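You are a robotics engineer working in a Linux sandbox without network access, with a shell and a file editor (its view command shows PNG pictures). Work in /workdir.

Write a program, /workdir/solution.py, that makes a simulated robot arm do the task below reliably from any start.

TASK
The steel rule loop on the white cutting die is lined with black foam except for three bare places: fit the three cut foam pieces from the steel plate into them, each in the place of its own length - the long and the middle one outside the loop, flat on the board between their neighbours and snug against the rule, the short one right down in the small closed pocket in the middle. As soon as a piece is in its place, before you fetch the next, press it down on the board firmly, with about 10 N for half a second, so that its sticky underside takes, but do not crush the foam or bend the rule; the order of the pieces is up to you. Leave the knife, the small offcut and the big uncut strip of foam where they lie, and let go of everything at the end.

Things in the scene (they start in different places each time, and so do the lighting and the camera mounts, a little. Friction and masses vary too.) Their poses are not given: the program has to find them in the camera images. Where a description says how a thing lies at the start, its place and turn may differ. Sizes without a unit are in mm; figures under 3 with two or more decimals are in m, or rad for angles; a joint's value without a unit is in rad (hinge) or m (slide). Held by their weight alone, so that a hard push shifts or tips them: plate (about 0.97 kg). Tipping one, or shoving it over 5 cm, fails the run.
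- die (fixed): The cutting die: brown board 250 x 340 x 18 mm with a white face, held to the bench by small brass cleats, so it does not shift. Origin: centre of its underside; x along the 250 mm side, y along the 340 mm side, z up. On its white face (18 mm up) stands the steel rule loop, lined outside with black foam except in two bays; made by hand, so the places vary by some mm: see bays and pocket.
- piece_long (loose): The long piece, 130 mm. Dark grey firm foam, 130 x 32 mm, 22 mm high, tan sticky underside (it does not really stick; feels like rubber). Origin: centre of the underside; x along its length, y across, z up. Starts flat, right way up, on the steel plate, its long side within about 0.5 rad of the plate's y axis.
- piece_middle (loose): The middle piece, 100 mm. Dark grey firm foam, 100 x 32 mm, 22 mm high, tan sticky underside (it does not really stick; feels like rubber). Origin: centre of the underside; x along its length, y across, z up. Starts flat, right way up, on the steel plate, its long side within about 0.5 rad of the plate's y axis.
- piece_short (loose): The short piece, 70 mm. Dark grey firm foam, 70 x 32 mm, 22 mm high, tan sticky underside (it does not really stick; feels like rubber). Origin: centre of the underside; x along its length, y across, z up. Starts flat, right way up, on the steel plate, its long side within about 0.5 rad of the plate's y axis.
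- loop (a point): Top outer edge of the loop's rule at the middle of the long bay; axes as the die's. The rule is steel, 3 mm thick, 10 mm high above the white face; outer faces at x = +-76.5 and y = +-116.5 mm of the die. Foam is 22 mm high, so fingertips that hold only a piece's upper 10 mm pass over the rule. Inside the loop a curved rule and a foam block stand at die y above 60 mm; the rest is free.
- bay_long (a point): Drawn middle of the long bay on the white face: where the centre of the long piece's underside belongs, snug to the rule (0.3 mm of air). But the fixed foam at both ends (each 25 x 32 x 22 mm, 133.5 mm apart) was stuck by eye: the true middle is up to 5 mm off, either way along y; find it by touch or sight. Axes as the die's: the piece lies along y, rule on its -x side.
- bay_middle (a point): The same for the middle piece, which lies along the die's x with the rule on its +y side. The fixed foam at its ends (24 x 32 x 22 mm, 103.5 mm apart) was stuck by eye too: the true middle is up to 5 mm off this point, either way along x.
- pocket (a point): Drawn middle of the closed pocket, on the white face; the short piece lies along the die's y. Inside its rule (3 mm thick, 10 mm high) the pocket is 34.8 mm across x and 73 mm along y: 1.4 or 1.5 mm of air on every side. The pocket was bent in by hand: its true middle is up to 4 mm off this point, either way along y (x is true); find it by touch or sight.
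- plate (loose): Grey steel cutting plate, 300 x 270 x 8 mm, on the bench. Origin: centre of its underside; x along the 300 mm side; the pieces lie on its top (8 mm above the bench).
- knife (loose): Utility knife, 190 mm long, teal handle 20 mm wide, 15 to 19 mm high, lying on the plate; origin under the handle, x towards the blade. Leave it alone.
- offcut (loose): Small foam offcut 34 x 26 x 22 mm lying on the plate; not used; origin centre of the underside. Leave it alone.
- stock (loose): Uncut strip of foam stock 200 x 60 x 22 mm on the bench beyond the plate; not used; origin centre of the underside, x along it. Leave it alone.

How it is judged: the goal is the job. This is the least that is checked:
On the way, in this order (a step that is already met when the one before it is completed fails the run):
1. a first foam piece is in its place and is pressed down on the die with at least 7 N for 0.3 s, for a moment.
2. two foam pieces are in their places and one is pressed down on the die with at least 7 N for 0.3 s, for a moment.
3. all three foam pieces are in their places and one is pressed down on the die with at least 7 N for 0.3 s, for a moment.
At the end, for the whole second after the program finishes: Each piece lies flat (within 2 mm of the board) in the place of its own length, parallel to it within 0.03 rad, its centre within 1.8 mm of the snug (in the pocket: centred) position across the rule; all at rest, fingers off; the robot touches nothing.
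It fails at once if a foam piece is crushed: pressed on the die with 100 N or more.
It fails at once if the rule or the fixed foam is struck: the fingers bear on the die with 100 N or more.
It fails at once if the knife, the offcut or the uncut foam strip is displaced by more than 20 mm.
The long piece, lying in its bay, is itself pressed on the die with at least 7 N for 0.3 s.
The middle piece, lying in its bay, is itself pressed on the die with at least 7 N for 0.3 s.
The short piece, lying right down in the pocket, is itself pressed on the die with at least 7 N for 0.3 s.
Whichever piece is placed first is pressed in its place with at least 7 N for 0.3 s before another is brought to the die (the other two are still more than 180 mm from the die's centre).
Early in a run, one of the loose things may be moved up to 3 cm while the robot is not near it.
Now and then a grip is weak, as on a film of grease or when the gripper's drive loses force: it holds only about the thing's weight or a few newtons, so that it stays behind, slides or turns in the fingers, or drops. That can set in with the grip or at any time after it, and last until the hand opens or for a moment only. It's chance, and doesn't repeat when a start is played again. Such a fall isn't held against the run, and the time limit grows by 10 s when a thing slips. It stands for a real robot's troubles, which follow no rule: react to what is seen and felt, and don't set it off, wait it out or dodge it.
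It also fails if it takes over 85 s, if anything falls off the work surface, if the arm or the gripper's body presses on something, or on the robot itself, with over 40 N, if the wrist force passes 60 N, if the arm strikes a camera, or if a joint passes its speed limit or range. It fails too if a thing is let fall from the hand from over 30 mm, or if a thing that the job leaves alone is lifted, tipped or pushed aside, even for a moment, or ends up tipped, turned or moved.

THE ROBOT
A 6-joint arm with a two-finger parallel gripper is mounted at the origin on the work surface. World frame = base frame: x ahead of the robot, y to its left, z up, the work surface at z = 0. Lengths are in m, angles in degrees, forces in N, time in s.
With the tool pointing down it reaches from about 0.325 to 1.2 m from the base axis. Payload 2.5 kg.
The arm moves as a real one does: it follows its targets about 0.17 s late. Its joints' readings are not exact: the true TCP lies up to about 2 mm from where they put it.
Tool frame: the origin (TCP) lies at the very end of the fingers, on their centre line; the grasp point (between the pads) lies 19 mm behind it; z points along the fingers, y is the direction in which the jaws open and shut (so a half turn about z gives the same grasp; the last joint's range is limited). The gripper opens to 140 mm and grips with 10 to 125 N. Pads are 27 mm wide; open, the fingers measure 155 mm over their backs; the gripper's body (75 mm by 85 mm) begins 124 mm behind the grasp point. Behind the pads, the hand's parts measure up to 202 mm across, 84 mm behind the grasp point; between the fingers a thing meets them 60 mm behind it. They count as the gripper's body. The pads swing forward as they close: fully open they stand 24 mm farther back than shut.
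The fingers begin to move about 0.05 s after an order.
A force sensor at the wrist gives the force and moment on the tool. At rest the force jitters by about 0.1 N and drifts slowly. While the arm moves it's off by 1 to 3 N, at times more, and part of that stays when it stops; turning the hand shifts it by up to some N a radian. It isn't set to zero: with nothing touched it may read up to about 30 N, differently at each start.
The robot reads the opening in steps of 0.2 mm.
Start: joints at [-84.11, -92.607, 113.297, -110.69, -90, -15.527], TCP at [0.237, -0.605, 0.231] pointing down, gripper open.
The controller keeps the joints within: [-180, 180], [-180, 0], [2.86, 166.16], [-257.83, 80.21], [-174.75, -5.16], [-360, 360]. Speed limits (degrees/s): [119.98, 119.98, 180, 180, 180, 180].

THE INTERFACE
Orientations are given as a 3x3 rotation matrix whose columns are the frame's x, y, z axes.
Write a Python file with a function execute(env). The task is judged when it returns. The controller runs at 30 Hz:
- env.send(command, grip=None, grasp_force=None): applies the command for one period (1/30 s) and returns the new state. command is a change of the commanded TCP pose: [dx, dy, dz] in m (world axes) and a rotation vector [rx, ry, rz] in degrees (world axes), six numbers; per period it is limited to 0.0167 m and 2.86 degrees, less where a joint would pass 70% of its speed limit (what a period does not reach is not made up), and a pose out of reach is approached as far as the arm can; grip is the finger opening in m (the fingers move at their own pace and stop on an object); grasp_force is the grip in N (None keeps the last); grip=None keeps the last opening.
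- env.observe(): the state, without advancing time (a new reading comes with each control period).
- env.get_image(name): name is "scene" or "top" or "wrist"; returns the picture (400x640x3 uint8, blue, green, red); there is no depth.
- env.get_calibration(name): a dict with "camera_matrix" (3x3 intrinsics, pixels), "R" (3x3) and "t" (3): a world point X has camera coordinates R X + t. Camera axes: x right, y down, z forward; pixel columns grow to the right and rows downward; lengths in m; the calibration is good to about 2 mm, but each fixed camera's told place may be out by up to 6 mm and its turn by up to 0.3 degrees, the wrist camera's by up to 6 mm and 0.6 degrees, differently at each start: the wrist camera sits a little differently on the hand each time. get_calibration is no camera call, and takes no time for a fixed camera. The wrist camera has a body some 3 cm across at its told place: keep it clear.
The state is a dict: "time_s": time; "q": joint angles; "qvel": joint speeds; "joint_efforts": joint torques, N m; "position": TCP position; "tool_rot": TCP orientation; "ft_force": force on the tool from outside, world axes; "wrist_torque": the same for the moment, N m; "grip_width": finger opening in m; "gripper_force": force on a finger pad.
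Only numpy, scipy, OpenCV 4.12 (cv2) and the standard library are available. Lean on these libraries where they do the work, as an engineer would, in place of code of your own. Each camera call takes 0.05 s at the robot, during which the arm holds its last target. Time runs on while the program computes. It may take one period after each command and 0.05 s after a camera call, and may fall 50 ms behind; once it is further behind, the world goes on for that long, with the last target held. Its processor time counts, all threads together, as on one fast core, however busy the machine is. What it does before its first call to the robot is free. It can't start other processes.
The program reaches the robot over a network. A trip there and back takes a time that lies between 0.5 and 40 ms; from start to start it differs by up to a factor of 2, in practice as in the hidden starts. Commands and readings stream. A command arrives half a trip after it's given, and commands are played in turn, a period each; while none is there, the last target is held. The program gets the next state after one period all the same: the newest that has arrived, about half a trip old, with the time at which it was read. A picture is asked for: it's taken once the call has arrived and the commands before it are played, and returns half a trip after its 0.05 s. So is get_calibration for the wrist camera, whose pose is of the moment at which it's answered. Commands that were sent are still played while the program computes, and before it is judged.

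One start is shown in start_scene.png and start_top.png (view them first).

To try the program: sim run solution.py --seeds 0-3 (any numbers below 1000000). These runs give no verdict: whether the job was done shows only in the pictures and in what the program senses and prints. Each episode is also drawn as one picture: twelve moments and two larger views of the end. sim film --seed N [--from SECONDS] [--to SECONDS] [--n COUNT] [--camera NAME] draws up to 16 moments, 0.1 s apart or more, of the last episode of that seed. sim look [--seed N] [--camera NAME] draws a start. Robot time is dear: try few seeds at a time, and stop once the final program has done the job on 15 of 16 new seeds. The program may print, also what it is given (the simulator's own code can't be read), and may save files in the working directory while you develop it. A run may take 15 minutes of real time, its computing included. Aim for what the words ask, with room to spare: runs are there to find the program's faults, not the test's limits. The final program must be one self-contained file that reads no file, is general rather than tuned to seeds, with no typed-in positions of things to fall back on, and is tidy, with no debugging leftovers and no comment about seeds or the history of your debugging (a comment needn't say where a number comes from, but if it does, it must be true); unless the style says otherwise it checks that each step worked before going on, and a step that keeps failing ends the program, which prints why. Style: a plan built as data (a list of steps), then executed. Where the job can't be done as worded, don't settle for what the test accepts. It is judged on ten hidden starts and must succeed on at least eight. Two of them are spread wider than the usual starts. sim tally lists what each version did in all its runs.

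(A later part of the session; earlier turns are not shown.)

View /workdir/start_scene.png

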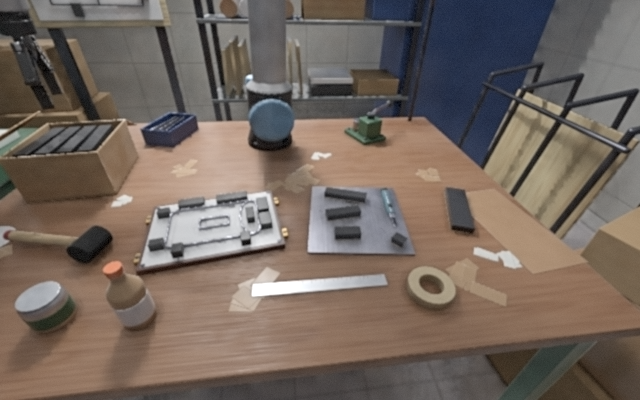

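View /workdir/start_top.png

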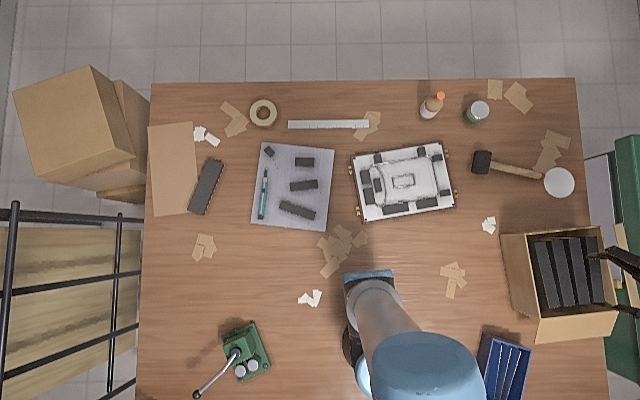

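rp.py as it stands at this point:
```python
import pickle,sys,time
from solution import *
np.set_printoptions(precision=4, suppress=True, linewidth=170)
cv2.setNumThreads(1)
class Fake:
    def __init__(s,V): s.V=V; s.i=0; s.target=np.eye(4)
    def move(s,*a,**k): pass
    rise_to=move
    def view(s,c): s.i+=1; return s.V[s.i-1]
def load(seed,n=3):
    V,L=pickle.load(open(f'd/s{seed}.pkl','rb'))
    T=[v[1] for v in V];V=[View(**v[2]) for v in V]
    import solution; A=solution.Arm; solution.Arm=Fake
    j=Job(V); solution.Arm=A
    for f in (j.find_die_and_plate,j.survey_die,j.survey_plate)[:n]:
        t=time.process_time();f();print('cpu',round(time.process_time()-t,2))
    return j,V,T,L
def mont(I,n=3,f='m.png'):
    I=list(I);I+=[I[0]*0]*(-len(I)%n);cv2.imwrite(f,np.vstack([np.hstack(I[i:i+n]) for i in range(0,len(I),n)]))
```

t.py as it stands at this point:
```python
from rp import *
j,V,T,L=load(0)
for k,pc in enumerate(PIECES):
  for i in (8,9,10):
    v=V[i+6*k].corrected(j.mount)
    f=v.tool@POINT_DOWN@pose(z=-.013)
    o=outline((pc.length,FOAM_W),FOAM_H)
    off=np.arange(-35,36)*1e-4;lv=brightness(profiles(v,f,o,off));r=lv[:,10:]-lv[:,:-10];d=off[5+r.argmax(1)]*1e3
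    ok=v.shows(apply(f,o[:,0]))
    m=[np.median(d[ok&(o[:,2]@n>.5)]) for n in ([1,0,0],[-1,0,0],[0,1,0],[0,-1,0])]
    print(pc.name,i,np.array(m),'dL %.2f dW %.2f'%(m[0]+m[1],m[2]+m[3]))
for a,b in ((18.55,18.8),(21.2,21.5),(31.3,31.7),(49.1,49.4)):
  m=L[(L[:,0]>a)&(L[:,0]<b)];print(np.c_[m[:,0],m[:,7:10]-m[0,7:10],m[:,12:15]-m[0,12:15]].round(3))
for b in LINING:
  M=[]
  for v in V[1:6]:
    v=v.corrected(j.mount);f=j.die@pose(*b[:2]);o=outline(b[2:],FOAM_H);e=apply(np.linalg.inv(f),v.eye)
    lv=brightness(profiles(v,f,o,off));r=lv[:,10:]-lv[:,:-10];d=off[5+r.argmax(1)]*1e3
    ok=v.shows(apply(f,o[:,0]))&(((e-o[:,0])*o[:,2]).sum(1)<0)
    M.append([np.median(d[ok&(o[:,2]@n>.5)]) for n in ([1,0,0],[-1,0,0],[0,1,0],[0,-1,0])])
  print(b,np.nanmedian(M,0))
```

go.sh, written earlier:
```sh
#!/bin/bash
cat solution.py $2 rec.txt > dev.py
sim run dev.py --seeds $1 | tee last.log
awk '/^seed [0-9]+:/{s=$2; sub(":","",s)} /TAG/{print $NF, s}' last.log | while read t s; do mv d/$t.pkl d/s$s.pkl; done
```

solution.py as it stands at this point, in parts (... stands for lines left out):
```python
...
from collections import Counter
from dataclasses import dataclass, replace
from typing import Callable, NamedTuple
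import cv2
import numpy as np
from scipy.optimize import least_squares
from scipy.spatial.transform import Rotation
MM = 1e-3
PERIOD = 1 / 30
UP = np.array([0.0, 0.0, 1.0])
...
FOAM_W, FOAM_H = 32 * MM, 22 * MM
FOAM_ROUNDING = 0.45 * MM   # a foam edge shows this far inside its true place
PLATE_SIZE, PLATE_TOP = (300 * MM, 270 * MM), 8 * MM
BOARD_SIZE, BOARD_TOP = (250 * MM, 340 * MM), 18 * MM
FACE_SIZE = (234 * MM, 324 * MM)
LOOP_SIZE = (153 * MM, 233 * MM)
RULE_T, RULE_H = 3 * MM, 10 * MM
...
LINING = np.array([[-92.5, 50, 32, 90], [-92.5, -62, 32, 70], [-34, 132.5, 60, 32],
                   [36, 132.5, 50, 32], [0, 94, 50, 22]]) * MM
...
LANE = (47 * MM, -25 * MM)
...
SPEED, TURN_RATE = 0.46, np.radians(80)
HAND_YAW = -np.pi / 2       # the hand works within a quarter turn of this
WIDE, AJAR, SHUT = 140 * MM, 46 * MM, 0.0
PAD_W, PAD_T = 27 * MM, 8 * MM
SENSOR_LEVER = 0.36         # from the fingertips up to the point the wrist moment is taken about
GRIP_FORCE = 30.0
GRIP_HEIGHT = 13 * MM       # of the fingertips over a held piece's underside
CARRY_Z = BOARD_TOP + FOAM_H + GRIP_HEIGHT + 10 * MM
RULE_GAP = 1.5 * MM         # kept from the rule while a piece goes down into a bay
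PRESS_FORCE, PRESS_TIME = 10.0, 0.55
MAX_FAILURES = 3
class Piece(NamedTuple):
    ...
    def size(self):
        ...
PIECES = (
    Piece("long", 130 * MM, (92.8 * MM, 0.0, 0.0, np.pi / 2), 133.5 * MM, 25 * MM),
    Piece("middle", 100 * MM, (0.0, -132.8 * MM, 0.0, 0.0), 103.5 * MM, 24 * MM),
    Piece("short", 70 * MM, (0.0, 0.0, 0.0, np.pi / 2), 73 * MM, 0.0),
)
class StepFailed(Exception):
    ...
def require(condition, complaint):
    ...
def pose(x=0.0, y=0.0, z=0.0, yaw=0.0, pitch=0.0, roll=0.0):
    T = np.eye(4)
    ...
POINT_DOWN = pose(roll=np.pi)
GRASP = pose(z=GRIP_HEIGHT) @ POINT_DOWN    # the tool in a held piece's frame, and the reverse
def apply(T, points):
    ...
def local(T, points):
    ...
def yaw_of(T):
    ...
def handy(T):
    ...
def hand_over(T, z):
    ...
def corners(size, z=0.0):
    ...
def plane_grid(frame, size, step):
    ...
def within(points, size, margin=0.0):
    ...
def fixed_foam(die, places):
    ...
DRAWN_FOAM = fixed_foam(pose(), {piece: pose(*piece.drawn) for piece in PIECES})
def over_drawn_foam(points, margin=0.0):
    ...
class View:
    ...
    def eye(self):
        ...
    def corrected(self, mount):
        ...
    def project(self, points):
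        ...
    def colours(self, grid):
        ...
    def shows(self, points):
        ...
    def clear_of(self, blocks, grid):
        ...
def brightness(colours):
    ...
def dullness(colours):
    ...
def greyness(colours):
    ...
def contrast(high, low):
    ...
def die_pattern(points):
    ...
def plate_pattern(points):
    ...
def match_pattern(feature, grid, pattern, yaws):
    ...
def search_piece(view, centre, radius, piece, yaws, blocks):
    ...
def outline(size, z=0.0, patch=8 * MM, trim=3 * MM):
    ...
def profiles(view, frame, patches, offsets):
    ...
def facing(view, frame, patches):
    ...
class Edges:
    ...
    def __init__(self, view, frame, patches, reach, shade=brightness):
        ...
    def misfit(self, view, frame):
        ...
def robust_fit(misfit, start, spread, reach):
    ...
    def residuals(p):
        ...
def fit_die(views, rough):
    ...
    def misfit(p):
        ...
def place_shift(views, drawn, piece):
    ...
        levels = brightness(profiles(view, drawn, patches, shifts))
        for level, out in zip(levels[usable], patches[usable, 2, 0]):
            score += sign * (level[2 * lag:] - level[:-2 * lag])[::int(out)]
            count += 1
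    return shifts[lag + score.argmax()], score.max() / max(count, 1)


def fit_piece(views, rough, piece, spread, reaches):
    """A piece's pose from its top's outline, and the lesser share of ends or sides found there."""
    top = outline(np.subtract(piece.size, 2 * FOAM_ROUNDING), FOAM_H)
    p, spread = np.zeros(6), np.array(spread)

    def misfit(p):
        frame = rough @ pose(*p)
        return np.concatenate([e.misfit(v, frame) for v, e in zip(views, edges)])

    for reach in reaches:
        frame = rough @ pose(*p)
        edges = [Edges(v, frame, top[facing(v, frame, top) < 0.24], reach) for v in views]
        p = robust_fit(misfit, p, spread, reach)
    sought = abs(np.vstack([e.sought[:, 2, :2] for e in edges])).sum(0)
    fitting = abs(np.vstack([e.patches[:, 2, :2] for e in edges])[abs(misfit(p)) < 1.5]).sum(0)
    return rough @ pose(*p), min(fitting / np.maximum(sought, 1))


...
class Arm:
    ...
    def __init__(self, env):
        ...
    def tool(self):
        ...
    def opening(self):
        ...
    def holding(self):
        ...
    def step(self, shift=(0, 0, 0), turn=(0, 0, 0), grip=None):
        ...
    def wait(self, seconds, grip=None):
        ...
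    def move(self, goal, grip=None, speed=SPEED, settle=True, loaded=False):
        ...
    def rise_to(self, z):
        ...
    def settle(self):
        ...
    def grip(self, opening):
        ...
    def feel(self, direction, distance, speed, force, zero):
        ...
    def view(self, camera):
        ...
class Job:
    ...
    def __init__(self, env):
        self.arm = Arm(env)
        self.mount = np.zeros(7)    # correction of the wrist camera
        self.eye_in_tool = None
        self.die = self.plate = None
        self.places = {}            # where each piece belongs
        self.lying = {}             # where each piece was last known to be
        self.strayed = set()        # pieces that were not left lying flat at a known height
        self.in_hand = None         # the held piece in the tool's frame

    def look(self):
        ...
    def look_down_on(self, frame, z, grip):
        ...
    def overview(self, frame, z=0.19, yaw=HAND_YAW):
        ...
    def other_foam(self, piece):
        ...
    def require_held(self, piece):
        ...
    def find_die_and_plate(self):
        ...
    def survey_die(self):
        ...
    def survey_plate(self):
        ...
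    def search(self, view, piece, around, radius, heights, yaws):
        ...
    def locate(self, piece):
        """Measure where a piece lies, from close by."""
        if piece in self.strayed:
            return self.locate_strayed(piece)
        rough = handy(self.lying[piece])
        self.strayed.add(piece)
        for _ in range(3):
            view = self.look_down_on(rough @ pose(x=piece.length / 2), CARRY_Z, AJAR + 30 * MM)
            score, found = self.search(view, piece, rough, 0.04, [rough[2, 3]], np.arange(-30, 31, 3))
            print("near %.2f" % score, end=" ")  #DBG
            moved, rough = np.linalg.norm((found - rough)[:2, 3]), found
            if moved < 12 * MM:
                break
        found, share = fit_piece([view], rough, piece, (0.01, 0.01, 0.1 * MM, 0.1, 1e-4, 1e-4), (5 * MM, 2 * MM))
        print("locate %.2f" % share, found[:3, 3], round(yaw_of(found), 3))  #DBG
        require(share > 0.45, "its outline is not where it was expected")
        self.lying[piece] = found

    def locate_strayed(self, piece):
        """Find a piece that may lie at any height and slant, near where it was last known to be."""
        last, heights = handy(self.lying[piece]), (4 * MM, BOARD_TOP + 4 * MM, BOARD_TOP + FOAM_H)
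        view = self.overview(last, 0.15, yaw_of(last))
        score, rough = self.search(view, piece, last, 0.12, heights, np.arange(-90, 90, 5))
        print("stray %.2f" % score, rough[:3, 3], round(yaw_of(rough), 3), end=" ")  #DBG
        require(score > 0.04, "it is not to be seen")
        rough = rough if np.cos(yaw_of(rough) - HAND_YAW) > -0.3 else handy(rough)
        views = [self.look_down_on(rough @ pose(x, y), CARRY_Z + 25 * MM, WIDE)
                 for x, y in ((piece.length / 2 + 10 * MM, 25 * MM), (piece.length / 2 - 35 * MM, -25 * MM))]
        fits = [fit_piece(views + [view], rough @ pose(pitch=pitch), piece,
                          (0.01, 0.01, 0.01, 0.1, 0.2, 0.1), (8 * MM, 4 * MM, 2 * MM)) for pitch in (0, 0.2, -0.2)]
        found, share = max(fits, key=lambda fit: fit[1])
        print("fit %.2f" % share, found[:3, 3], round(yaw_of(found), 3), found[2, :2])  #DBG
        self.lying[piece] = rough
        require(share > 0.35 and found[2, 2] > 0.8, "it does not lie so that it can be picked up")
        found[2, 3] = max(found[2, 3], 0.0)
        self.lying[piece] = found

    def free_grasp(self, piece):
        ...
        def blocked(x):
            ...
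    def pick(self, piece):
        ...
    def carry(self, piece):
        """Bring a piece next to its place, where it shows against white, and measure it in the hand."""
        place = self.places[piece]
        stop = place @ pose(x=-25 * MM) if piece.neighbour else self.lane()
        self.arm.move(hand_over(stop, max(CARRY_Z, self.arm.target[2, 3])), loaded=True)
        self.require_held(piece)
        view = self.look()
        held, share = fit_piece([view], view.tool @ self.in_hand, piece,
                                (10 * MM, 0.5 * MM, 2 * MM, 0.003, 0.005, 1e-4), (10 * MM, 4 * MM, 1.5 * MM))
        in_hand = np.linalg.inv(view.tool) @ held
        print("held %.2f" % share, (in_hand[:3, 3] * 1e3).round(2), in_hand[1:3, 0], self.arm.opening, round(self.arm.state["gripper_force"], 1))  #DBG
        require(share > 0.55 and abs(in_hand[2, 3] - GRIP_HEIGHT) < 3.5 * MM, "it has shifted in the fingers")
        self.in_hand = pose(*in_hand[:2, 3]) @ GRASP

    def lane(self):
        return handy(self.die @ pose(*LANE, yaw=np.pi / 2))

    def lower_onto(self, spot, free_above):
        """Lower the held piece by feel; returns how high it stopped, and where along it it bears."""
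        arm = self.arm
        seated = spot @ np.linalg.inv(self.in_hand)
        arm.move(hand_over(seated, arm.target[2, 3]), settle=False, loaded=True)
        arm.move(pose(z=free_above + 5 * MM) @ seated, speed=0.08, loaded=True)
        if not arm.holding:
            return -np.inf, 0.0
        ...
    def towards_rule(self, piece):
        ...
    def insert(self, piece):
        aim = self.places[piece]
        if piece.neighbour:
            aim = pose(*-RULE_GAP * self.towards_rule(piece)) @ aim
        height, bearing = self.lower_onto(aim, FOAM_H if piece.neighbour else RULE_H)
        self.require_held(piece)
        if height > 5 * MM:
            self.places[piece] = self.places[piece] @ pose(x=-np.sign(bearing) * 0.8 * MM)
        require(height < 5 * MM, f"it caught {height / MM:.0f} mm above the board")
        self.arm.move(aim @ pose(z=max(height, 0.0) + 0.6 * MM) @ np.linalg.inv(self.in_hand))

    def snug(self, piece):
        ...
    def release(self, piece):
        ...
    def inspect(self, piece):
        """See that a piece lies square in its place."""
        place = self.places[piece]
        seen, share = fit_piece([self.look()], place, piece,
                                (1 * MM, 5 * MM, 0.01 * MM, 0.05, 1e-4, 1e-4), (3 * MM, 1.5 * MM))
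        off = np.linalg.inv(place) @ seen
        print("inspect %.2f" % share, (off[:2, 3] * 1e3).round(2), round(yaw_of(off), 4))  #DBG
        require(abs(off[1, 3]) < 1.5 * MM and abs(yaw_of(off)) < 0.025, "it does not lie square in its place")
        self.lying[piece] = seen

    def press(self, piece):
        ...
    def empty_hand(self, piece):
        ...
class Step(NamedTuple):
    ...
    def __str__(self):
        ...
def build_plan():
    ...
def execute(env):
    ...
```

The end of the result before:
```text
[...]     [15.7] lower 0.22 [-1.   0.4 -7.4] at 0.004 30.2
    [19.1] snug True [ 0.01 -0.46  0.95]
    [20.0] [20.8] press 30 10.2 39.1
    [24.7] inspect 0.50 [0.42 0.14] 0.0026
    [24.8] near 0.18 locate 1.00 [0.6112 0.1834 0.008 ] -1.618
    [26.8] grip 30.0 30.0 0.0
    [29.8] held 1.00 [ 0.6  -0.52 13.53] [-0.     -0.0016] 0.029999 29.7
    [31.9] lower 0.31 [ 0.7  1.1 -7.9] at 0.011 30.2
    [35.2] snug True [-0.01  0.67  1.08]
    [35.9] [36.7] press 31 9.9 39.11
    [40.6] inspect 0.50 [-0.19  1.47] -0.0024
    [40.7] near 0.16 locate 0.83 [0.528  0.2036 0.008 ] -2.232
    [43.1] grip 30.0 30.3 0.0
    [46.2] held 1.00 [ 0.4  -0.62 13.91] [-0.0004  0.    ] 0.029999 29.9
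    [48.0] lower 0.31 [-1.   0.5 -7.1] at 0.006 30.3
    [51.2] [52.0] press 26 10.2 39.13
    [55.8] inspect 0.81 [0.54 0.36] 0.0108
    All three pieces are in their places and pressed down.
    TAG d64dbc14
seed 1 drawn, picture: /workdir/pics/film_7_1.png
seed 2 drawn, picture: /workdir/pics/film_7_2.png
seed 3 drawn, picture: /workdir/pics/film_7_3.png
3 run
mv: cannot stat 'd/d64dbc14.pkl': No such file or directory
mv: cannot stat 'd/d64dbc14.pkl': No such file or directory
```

```bash
cd /workdir; sed -i "s/\['K'\].tobytes/['image'].tobytes/" rec.txt; mv d/s1.pkl d/sx.pkl; mv d/s0.pkl d/old0.pkl; cat > t.py <<'E'
from rp import *
def local_die(j,v):
    rim = outline(FACE_SIZE, patch=10 * MM, trim=14 * MM)
    rays = local(j.die, v.eye) - rim[:, 0]
    hidden = over_drawn_foam(rim[:, 0] + rays * FOAM_H / rays[:, 2:], 6 * MM)
    e=Edges(v,j.die,rim[~hidden],3*MM,dullness)
    f=lambda p:e.misfit(v,j.die@pose(p[0],p[1],0,p[2]))
    p=robust_fit(f,np.zeros(3),np.array([.002,.002,.003]),2*MM)
    return p*1e3,abs(e.patches[:,2,:2]).sum(0),np.median(abs(f(p)))
if __name__=='__main__':
  j,V,T,L=load(sys.argv[1])
  for t,v in list(zip(T,V))[2:]:
    if np.linalg.norm(v.tool[:2,3]-j.die[:2,3])<.2: print(t,local(j.die,v.tool[:3,3]),*local_die(j,v.corrected(j.mount)))
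  mont([v.image for v in V[2:]],3)
  I=[]
  for k,pc in enumerate(PIECES):
    v=V[10+3*k].corrected(j.mount);m=v.colours(plane_grid(j.places[pc]@pose(z=FOAM_H),(.17,.06),1e-4)).astype(np.uint8)
    for x in range(0,1700,50):
        for y in(140,460): cv2.circle(m,(x,y),2,(0,0,255),-1)
    I.append(m)
  mont(I,1,'a.png')
E
python3 t.py x
```

View /workdir/m.png

View /workdir/a.png

```text
die 107.5 0.444 -0.054 0.63 plate 0.93 0.444 0.336 0.10
cpu 0.55
fit [ 0.4477 -0.0614  0.018 ] 0.6247 [-0.0008  0.0011] [ -1.9   1.5   2.1 -10.9  -4.3  -5.1   2.3] 1.0 long 1.2 (0.42) middle 1.0 (0.66) short -0.3 (0.24) 
cpu 0.14
long 0.16 [0.3633 0.2837] 1.85 middle 0.19 [0.4532 0.3007] 1.99 short 0.18 [0.5453 0.3096] 1.43 
cpu 0.46
2.625 [ 0.0061 -0.0123  0.2221] [ 0.0455 -0.1923  0.3887] [32. 27.] 0.07493282256972722
3.8083 [ 0.0042 -0.0512  0.0721] [-0.1164  0.072   0.3257] [14. 21.] 0.06220285042906125
5.2583 [0.0512 0.0128 0.072 ] [-0.0663  0.1226 -0.2549] [25.  1.] 0.08309293694779875
6.6 [0.0095 0.0039 0.082 ] [-0.1678 -0.0785 -0.1354] [20. 14.] 0.15767896361575978
7.75 [-0.0125 -0.0024  0.202 ] [0.115  0.0934 0.3215] [47. 17.] 0.054463962317023114
15.3667 [0.0928 0.024  0.045 ] [-0.244   0.0005  0.4302] [9. 0.] 0.05559130371954715
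24.35 [ 0.0914 -0.001   0.0341] [-0.2041  0.0006  0.27  ] [16.  0.] 0.01794910933861947
31.1167 [ 0.024  -0.1327  0.0451] [ 0.1676 -0.7644 -0.5248] [ 3. 13.] 0.0619279627858471
40.5 [-0.0004 -0.1324  0.0341] [-0.3824 -0.8451 -0.178 ] [ 7. 21.] 0.06753499050975495
47.425 [ 0.047  -0.0248  0.045 ] [-0.1781  0.007  -0.3348] [13.  0.] 0.20755323003813167
55.3417 [-0.0004  0.0012  0.034 ] [-0.1104  0.0046  0.7055] [6. 0.] 0.24461695985667076
```

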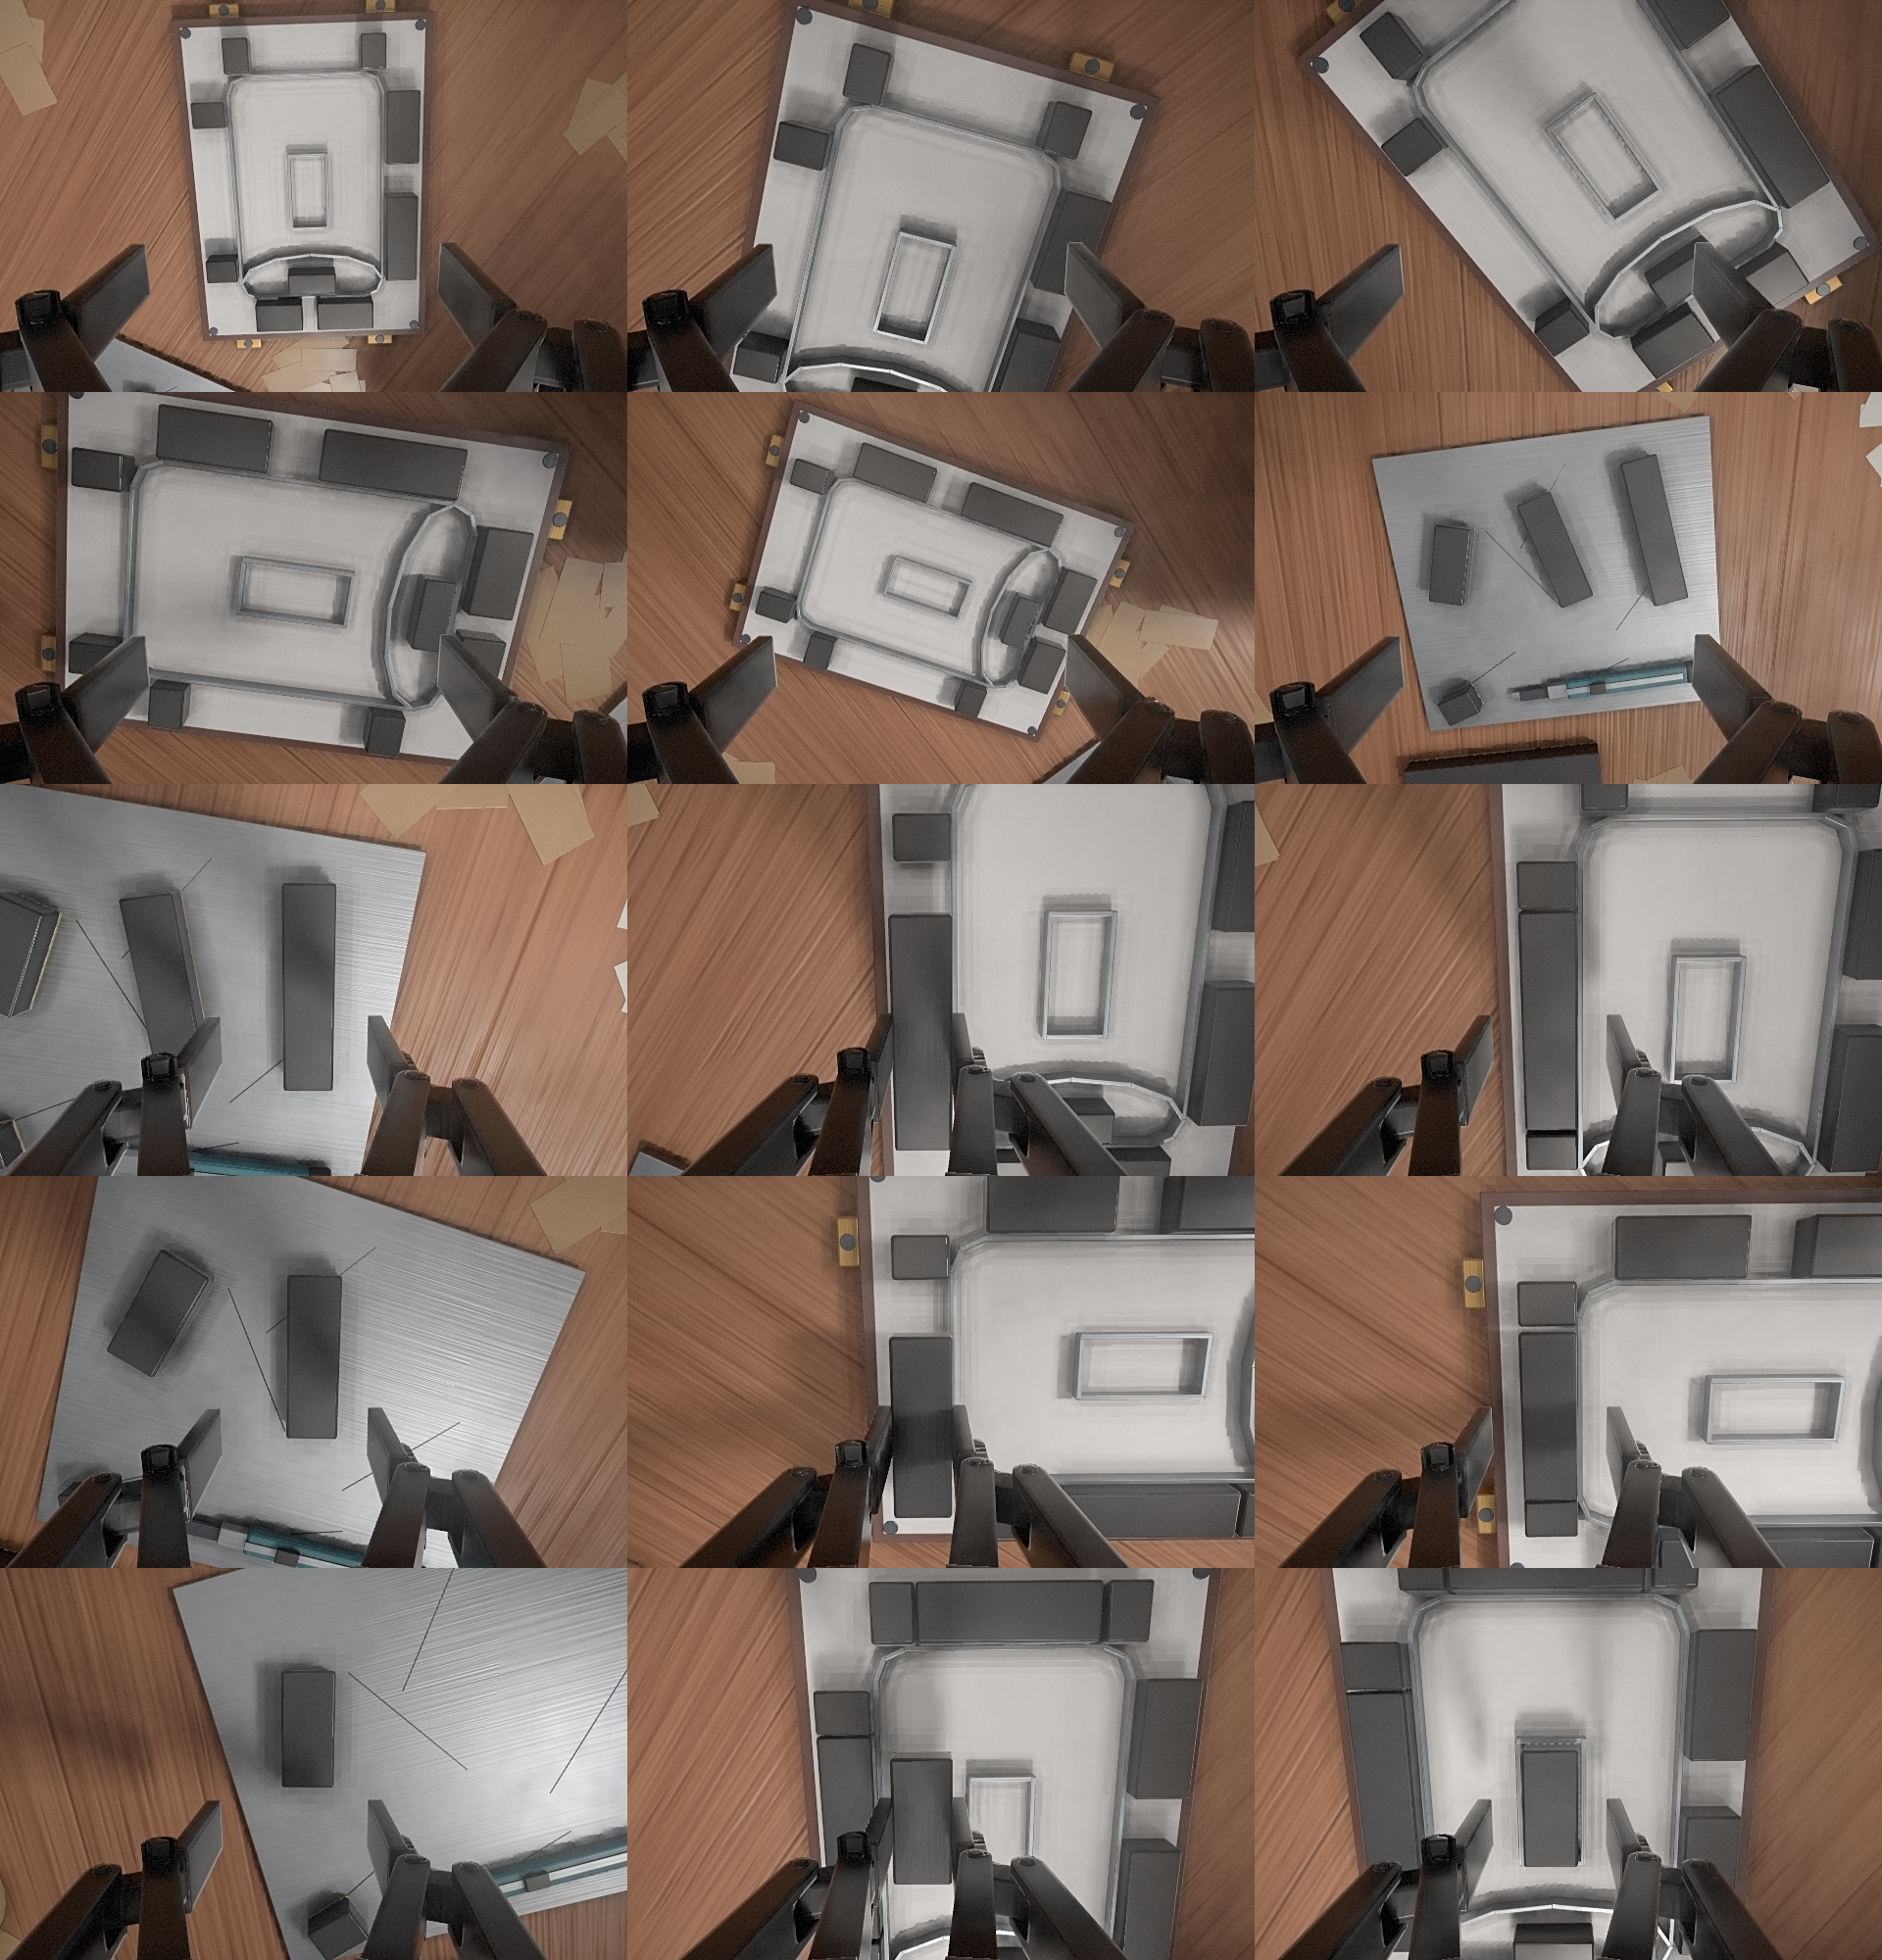

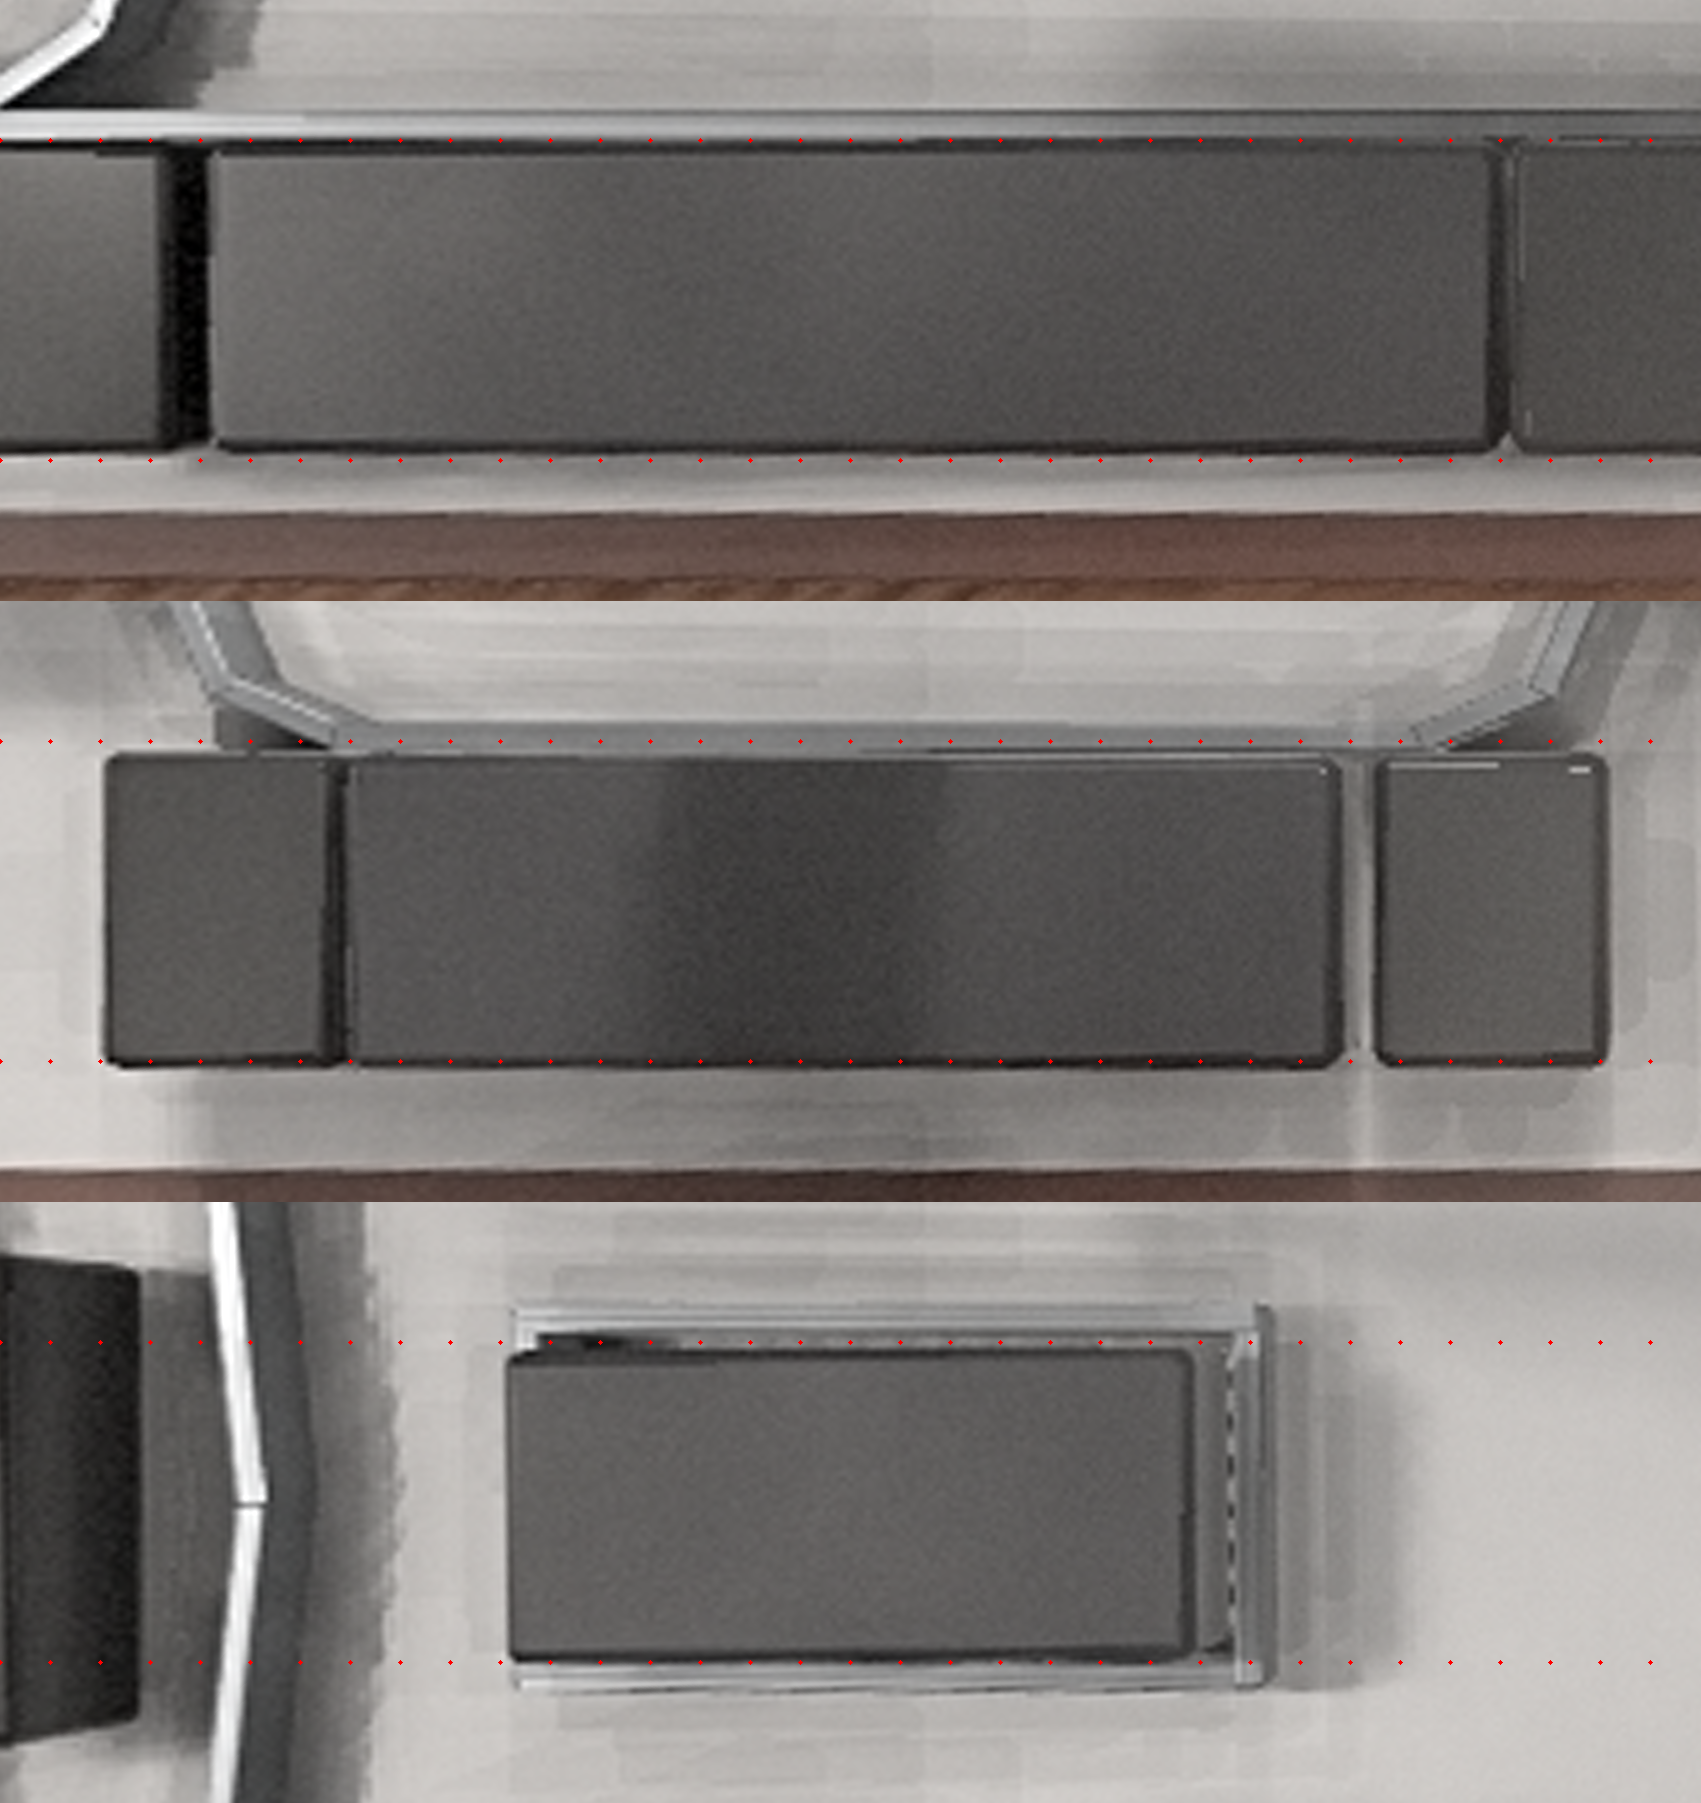

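```bash
cd /workdir; python3 - <<'E'
s=open('solution.py').read()
def R(a,b,n=1):
    global s
    assert s.count(a)>=1,a
    s=s.replace(a,b)
R('''def fit_piece(views, rough, piece, spread, reaches):
    """A piece's pose from its top's outline, and the lesser share of ends or sides found there."""
    top = outline(np.subtract(piece.size,''','''def fit_foam(views, rough, size, spread, reaches):
    """A foam block's pose from its top's outline, and the lesser share of ends or sides found there."""
    top = outline(np.subtract(size,''')
R("fit_piece([view], rough, piece,","fit_foam([view], rough, piece.size,")
R("fit_piece(views + [view], rough @ pose(pitch=pitch), piece,\n                          ","fit_foam(views + [view], rough @ pose(pitch=pitch), piece.size,\n                         ")
R("fit_piece([view], view.tool @ self.in_hand, piece,\n                                ","fit_foam([view], view.tool @ self.in_hand, piece.size,\n                               ")
R("fit_piece([self.look()], place, piece,\n                                ","fit_foam([self.look()], place, piece.size,\n                               ")
R('''        self.in_hand = pose(*in_hand[:2, 3]) @ GRASP
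''','''        self.in_hand = pose(*in_hand[:2, 3]) @ GRASP
        if piece.neighbour:
            self.refine_bay(view, piece)

    def refine_bay(self, view, piece):
        """Take a bay from its fixed foam in the picture of the held piece, so the arm's error cancels."""
        ahead = (piece.gap + piece.neighbour) / 2
        block, share = fit_foam([view], self.places[piece] @ pose(ahead), (piece.neighbour, FOAM_W),
                                (1 * MM, 1 * MM, 0.01 * MM, 1e-4, 1e-4, 1e-4), (2.5 * MM, 1.5 * MM))
        print("   bay %.2f" % share, (local(self.places[piece], (block @ pose(-ahead))[:3, 3]) * 1e3).round(2))  #DBG
        if share > 0.7:
            self.places[piece] = block @ pose(-ahead)
''')
R('''        aim = self.places[piece]
''','''        aim = self.places[piece] @ pose(self.nudges[piece])
''')
R("self.places[piece] = self.places[piece] @ pose(x=-np.sign(bearing) * 0.8 * MM)","self.nudges[piece] -= np.sign(bearing) * 0.8 * MM")
R('''        self.lying = {}             #''','''        self.nudges = Counter()     # shift of the aim, away from an end on which a piece caught
        self.lying = {}             #''')
open('solution.py','w').write(s)
E
cat > drop.txt <<'E'


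import os, json
_cfg = json.load(open('drop.json'))
_s0 = Arm.step
def _step(self, shift=(0,0,0), turn=(0,0,0), grip=None):
    d = self.__dict__.setdefault('_d', dict(n=0, t0=None, k=0))
    h = self.state['gripper_force'] > 8 and self.holding
    if h and d['t0'] is None: d['t0'] = self.state['time_s']; d['n'] += 1
    if self.opening > .04: d['t0'] = None
    if d['k'] == 0 and h and d['n'] == _cfg['grip'] and self.state['time_s'] - d['t0'] > _cfg['after']:
        d['k'] = 1; print('INJECT', self.state['time_s'], self.state['position'])
    if 1 <= d['k'] <= 5:
        grip = 0.036 if d['k'] < 5 else 0.0; d['k'] += 1
    return _s0(self, shift, turn, grip)
Arm.step = _step
E
./go.sh 4-7
```

```text
seed 4: ran (65.63 s, 1.14 s of it while the program computed)
  peaks (forces smoothed over 0.04 s; joint_speed as a share of its limit): {'wrist_N': 14.28, 'joint_speed': 0.54}
  printed:
    [0.0] die 96.5 0.558 -0.180 -0.56 plate 0.94 0.588 0.270 -0.03
    [0.1] fit [ 0.5624 -0.1807  0.018 ] -0.5919 [-0.0009  0.0026] [  2.1  -2.8   6.  -15.2  -3.1  -3.9   0.4] 1.0 long 1.0 (0.39) middle -2.8 (0.43) short 0.2 (0.12) 
    [7.8] long 0.23 [0.5062 0.2362] 1.64 middle 0.22 [0.6814 0.2294] 1.5 short 0.24 [0.5999 0.24  ] 1.43 
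    [9.7] near 0.20 locate 0.87 [0.5084 0.234  0.008 ] -1.508
    [11.1] grip 30.0 30.0 0.0
    [14.1] held 1.00 [ 0.49 -0.63 13.79] [-0.0001 -0.0018] 0.029999 29.6
       bay 1.00 [0.26 0.41 0.  ]
    [16.0] lower 0.33 [-0.   1.2 -6.3] at 0.007 30.0
    [19.3] snug True [ 0.01 -0.39  1.14]
    [20.2] [21.1] press 35 9.7 39.08
    [25.1] inspect 0.50 [-0.11  0.19] -0.0075
    [25.2] near 0.19 locate 1.00 [0.6833 0.2298 0.008 ] -1.634
    [27.3] grip 30.0 30.0 0.0
    [30.4] carry (middle piece) failed: it is not in the fingers
    [30.8] stray 0.24 [0.6899 0.2334 0.022 ] -1.634 fit 1.00 [0.688  0.2349 0.0061] -1.662 [-0.0116 -0.0024]
    [34.2] grip 30.2 30.1 0.0
    [37.5] held 1.00 [ 0.73 -0.63 15.65] [-0.0004 -0.0026] 0.029541 35.9
       bay 1.00 [-0.04 -0.08  0.  ]
    [39.5] lower 2.80 [ -1.7  -0.4 -11.5] at 0.002 36.4
    [42.5] snug True [-0.02  0.41  3.41]
    [43.4] [44.2] press 30 10.2 39.09
    [48.1] inspect 0.50 [-0.16  0.36] 0.0003
    [48.1] near 0.22 locate 1.00 [0.5989 0.2382 0.008 ] -1.753
    [50.5] grip 30.2 29.9 0.0
    [53.6] held 1.00 [ 0.79 -0.74 13.36] [-0.0003 -0.0005] 0.029999 29.6
    [55.5] lower 0.28 [-0.1  1.4 -7.7] at 0.008 30.0
    [58.7] [59.5] press 31 10.0 39.08
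    [63.4] inspect 0.75 [-0.16  0.52] -0.0117
    All three pieces are in their places and pressed down.
    TAG 14405a3d
seed 5: ran (58.6 s, 0.75 s of it while the program computed)
  peaks (forces smoothed over 0.04 s; joint_speed as a share of its limit): {'wrist_N': 10.54, 'joint_speed': 0.63}
  printed:
    [0.0] die 104.1 0.588 -0.120 -0.28 plate 0.94 0.540 0.258 -0.03
    [0.1] fit [ 0.5921 -0.1184  0.018 ] -0.3065 [-0.0001  0.0009] [ 3.8 -5.2  2.8 -5.7 -3.4 -1.6 -0.5] 1.0 long 1.1 (0.51) middle -3.9 (0.62) short 2.1 (0.18) 
    [7.8] long 0.21 [0.54  0.232] 1.57 middle 0.18 [0.4536 0.2319] 1.64 short 0.22 [0.6362 0.2128] 1.85 
    [9.6] near 0.22 locate 1.00 [0.5391 0.2317 0.008 ] -1.596
    [11.1] grip 30.2 29.9 0.0
    [14.1] held 0.90 [ 0.18 -0.59 14.3 ] [-0.0003 -0.001 ] 0.030228 29.6
       bay 1.00 [-0.2   0.39  0.  ]
    [15.8] lower 0.17 [-0.2  1.4 -7.2] at 0.002 30.0
    [19.2] snug True [ 0.   -0.4   0.94]
    [20.1] [21.0] press 35 10.0 39.05
    [25.1] inspect 0.50 [0.07 0.32] -0.0026
    [25.2] near 0.22 locate 1.00 [0.4514 0.2328 0.008 ] -1.523
    [27.3] grip 30.0 30.1 0.0
    [30.3] held 1.00 [ 0.37 -0.58 13.62] [-0.0002 -0.0018] 0.029999 29.7
       bay 1.00 [-0.07 -0.32  0.  ]
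    [32.2] lower 0.27 [-1.4 -0.4 -8.7] at 0.015 30.2
    [35.6] snug True [0.01 0.39 0.94]
    [36.5] [37.4] press 30 10.3 39.05
    [41.3] inspect 0.50 [0.37 0.41] 0.0011
    [41.4] near 0.12 locate 1.00 [0.6352 0.2135 0.008 ] -1.332
    [43.6] grip 30.0 30.0 0.0
    [46.7] held 1.00 [ 0.64 -0.51 14.12] [-0.0001 -0.0013] 0.029999 29.7
    [48.3] lower 0.21 [-0.4  1.5 -8.2] at 0.003 30.2
    [51.6] [52.5] press 29 10.2 39.1
    [56.3] inspect 0.69 [0.22 0.64] -0.0098
    All three pieces are in their places and pressed down.
    TAG f0da4466
seed 6: ran (58.51 s, 0.78 s of it while the program computed)
  peaks (forces smoothed over 0.04 s; joint_speed as a share of its limit): {'wrist_N': 10.26, 'joint_speed': 0.65}
  printed:
    [0.0] die 82.3 0.468 -0.204 -0.21 plate 0.93 0.444 0.258 -0.03
    [0.1] fit [ 0.4654 -0.2002  0.018 ] -0.181 [-0.0006  0.0005] [  4.3   0.7  -1.9 -12.6  -5.7  -4.5   1.2] 1.0 long -1.1 (0.66) middle -1.3 (0.54) short -2.8 (0.15) 
    [7.5] long 0.23 [0.3513 0.2355] 1.64 middle 0.20 [0.537  0.2145] 1.71 short 0.23 [0.4412 0.2193] 1.29 
    [9.4] near 0.19 locate 1.00 [0.3519 0.2337 0.008 ] -1.52
    [10.9] grip 30.0 30.2 0.0
    [13.8] held 1.00 [ 0.51 -0.53 13.47] [-0.0001 -0.0026] 0.029999 29.8
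       bay 1.00 [-0.21  0.04  0.  ]
    [15.7] lower 0.19 [-0.5  0.7 -7.2] at 0.003 30.2
    [19.1] snug True [ 0.02 -0.39  0.95]
    [20.0] [20.9] press 32 9.8 39.08
    [24.8] inspect 0.50 [0.16 0.22] -0.0026
    [24.9] near 0.19 locate 1.00 [0.5356 0.2146 0.008 ] -1.44
    [26.9] grip 30.2 30.0 0.0
    [30.0] held 1.00 [ 0.31 -0.65 13.75] [ 0.     -0.0013] 0.029999 29.6
       bay 1.00 [-0.34 -0.09  0.  ]
    [32.0] lower 0.32 [-0.5 -0.2 -6.2] at 0.025 30.0
    [35.4] snug True [0.08 0.42 1.05]
    [36.3] [37.1] press 30 10.2 39.1
    [40.9] inspect 0.50 [0.23 0.13] 0.0004
    [41.0] near 0.22 locate 1.00 [0.4405 0.2182 0.008 ] -1.888
    [43.5] grip 30.0 30.2 0.0
    [46.6] held 0.75 [ 0.64 -0.59 13.36] [-0.0002 -0.001 ] 0.029999 29.8
    [48.4] lower 0.24 [-0.6  0.6 -7.6] at 0.002 30.3
    [51.7] [52.5] press 28 10.1 39.1
    [56.3] inspect 0.56 [0.16 0.65] -0.0022
    All three pieces are in their places and pressed down.
    TAG 980c488c
seed 7: ran (59.79 s, 0.88 s of it while the program computed)
  peaks (forces smoothed over 0.04 s; joint_speed as a share of its limit): {'wrist_N': 10.56, 'joint_speed': 0.55}
  printed:
    [0.0] die 106.3 0.594 -0.078 -0.35 plate 0.89 0.468 0.420 0.31
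    [0.1] fit [ 0.5939 -0.074   0.018 ] -0.3901 [-0.0011  0.0004] [ -0.2  -0.8   0.5 -14.7   0.4  -8.1  -0. ] 1.0 long -3.3 (0.55) middle 3.1 (0.61) short 2.0 (0.18) 
    [7.9] long 0.20 [0.4739 0.3926] 1.71 middle 0.24 [0.5645 0.4167] 1.64 short 0.20 [0.3976 0.3667] 1.99 
    [10.0] near 0.17 locate 1.00 [0.4758 0.3903 0.008 ] -1.42
    [11.4] grip 30.2 30.0 0.0
    [14.4] held 1.00 [ 0.27 -0.59 14.17] [-0.0001 -0.0027] 0.029999 29.6
       bay 1.00 [-0.01  0.34 -0.  ]
    [16.3] lower 0.38 [ 0.   1.2 -6.1] at -0.000 30.0
    [19.7] snug True [-0.04 -0.38  1.18]
    [20.6] [21.4] press 36 10.0 39.07
    [25.5] inspect 0.50 [0.04 0.3 ] -0.0021
    [25.6] near 0.16 locate 1.00 [0.5661 0.4174 0.008 ] -1.527
    [27.9] grip 30.2 29.9 0.0
    [30.9] held 1.00 [ 0.36 -0.49 13.93] [-0.0001 -0.0022] 0.029999 29.6
       bay 1.00 [-0.26 -0.28  0.  ]
    [33.1] lower 0.35 [-1.3 -0.2 -7. ] at 0.018 30.0
    [36.4] snug True [-0.02  0.22  0.95]
    [37.3] [38.2] press 29 10.1 39.07
    [42.0] inspect 0.50 [0.17 0.27] 0.0009
    [42.1] near 0.16 locate 1.00 [0.3973 0.3646 0.008 ] -1.143
    [44.5] grip 30.0 30.1 0.0
    [47.6] held 1.00 [ 0.47 -0.47 14.09] [-0.0001 -0.0007] 0.029999 29.7
    [49.6] lower 0.24 [-0.   1.6 -8.1] at -0.000 30.2
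    [52.8] [53.7] press 32 10.1 39.1
    [57.6] inspect 0.50 [ 0.18 -0.64] -0.003
    All three pieces are in their places and pressed down.
    TAG f509a1fe
seed 4 drawn, picture: /workdir/pics/film_11_4.png
seed 5 drawn, picture: /workdir/pics/film_11_5.png
seed 6 drawn, picture: /workdir/pics/film_11_6.png
seed 7 drawn, picture: /workdir/pics/film_11_7.png
4 run
```

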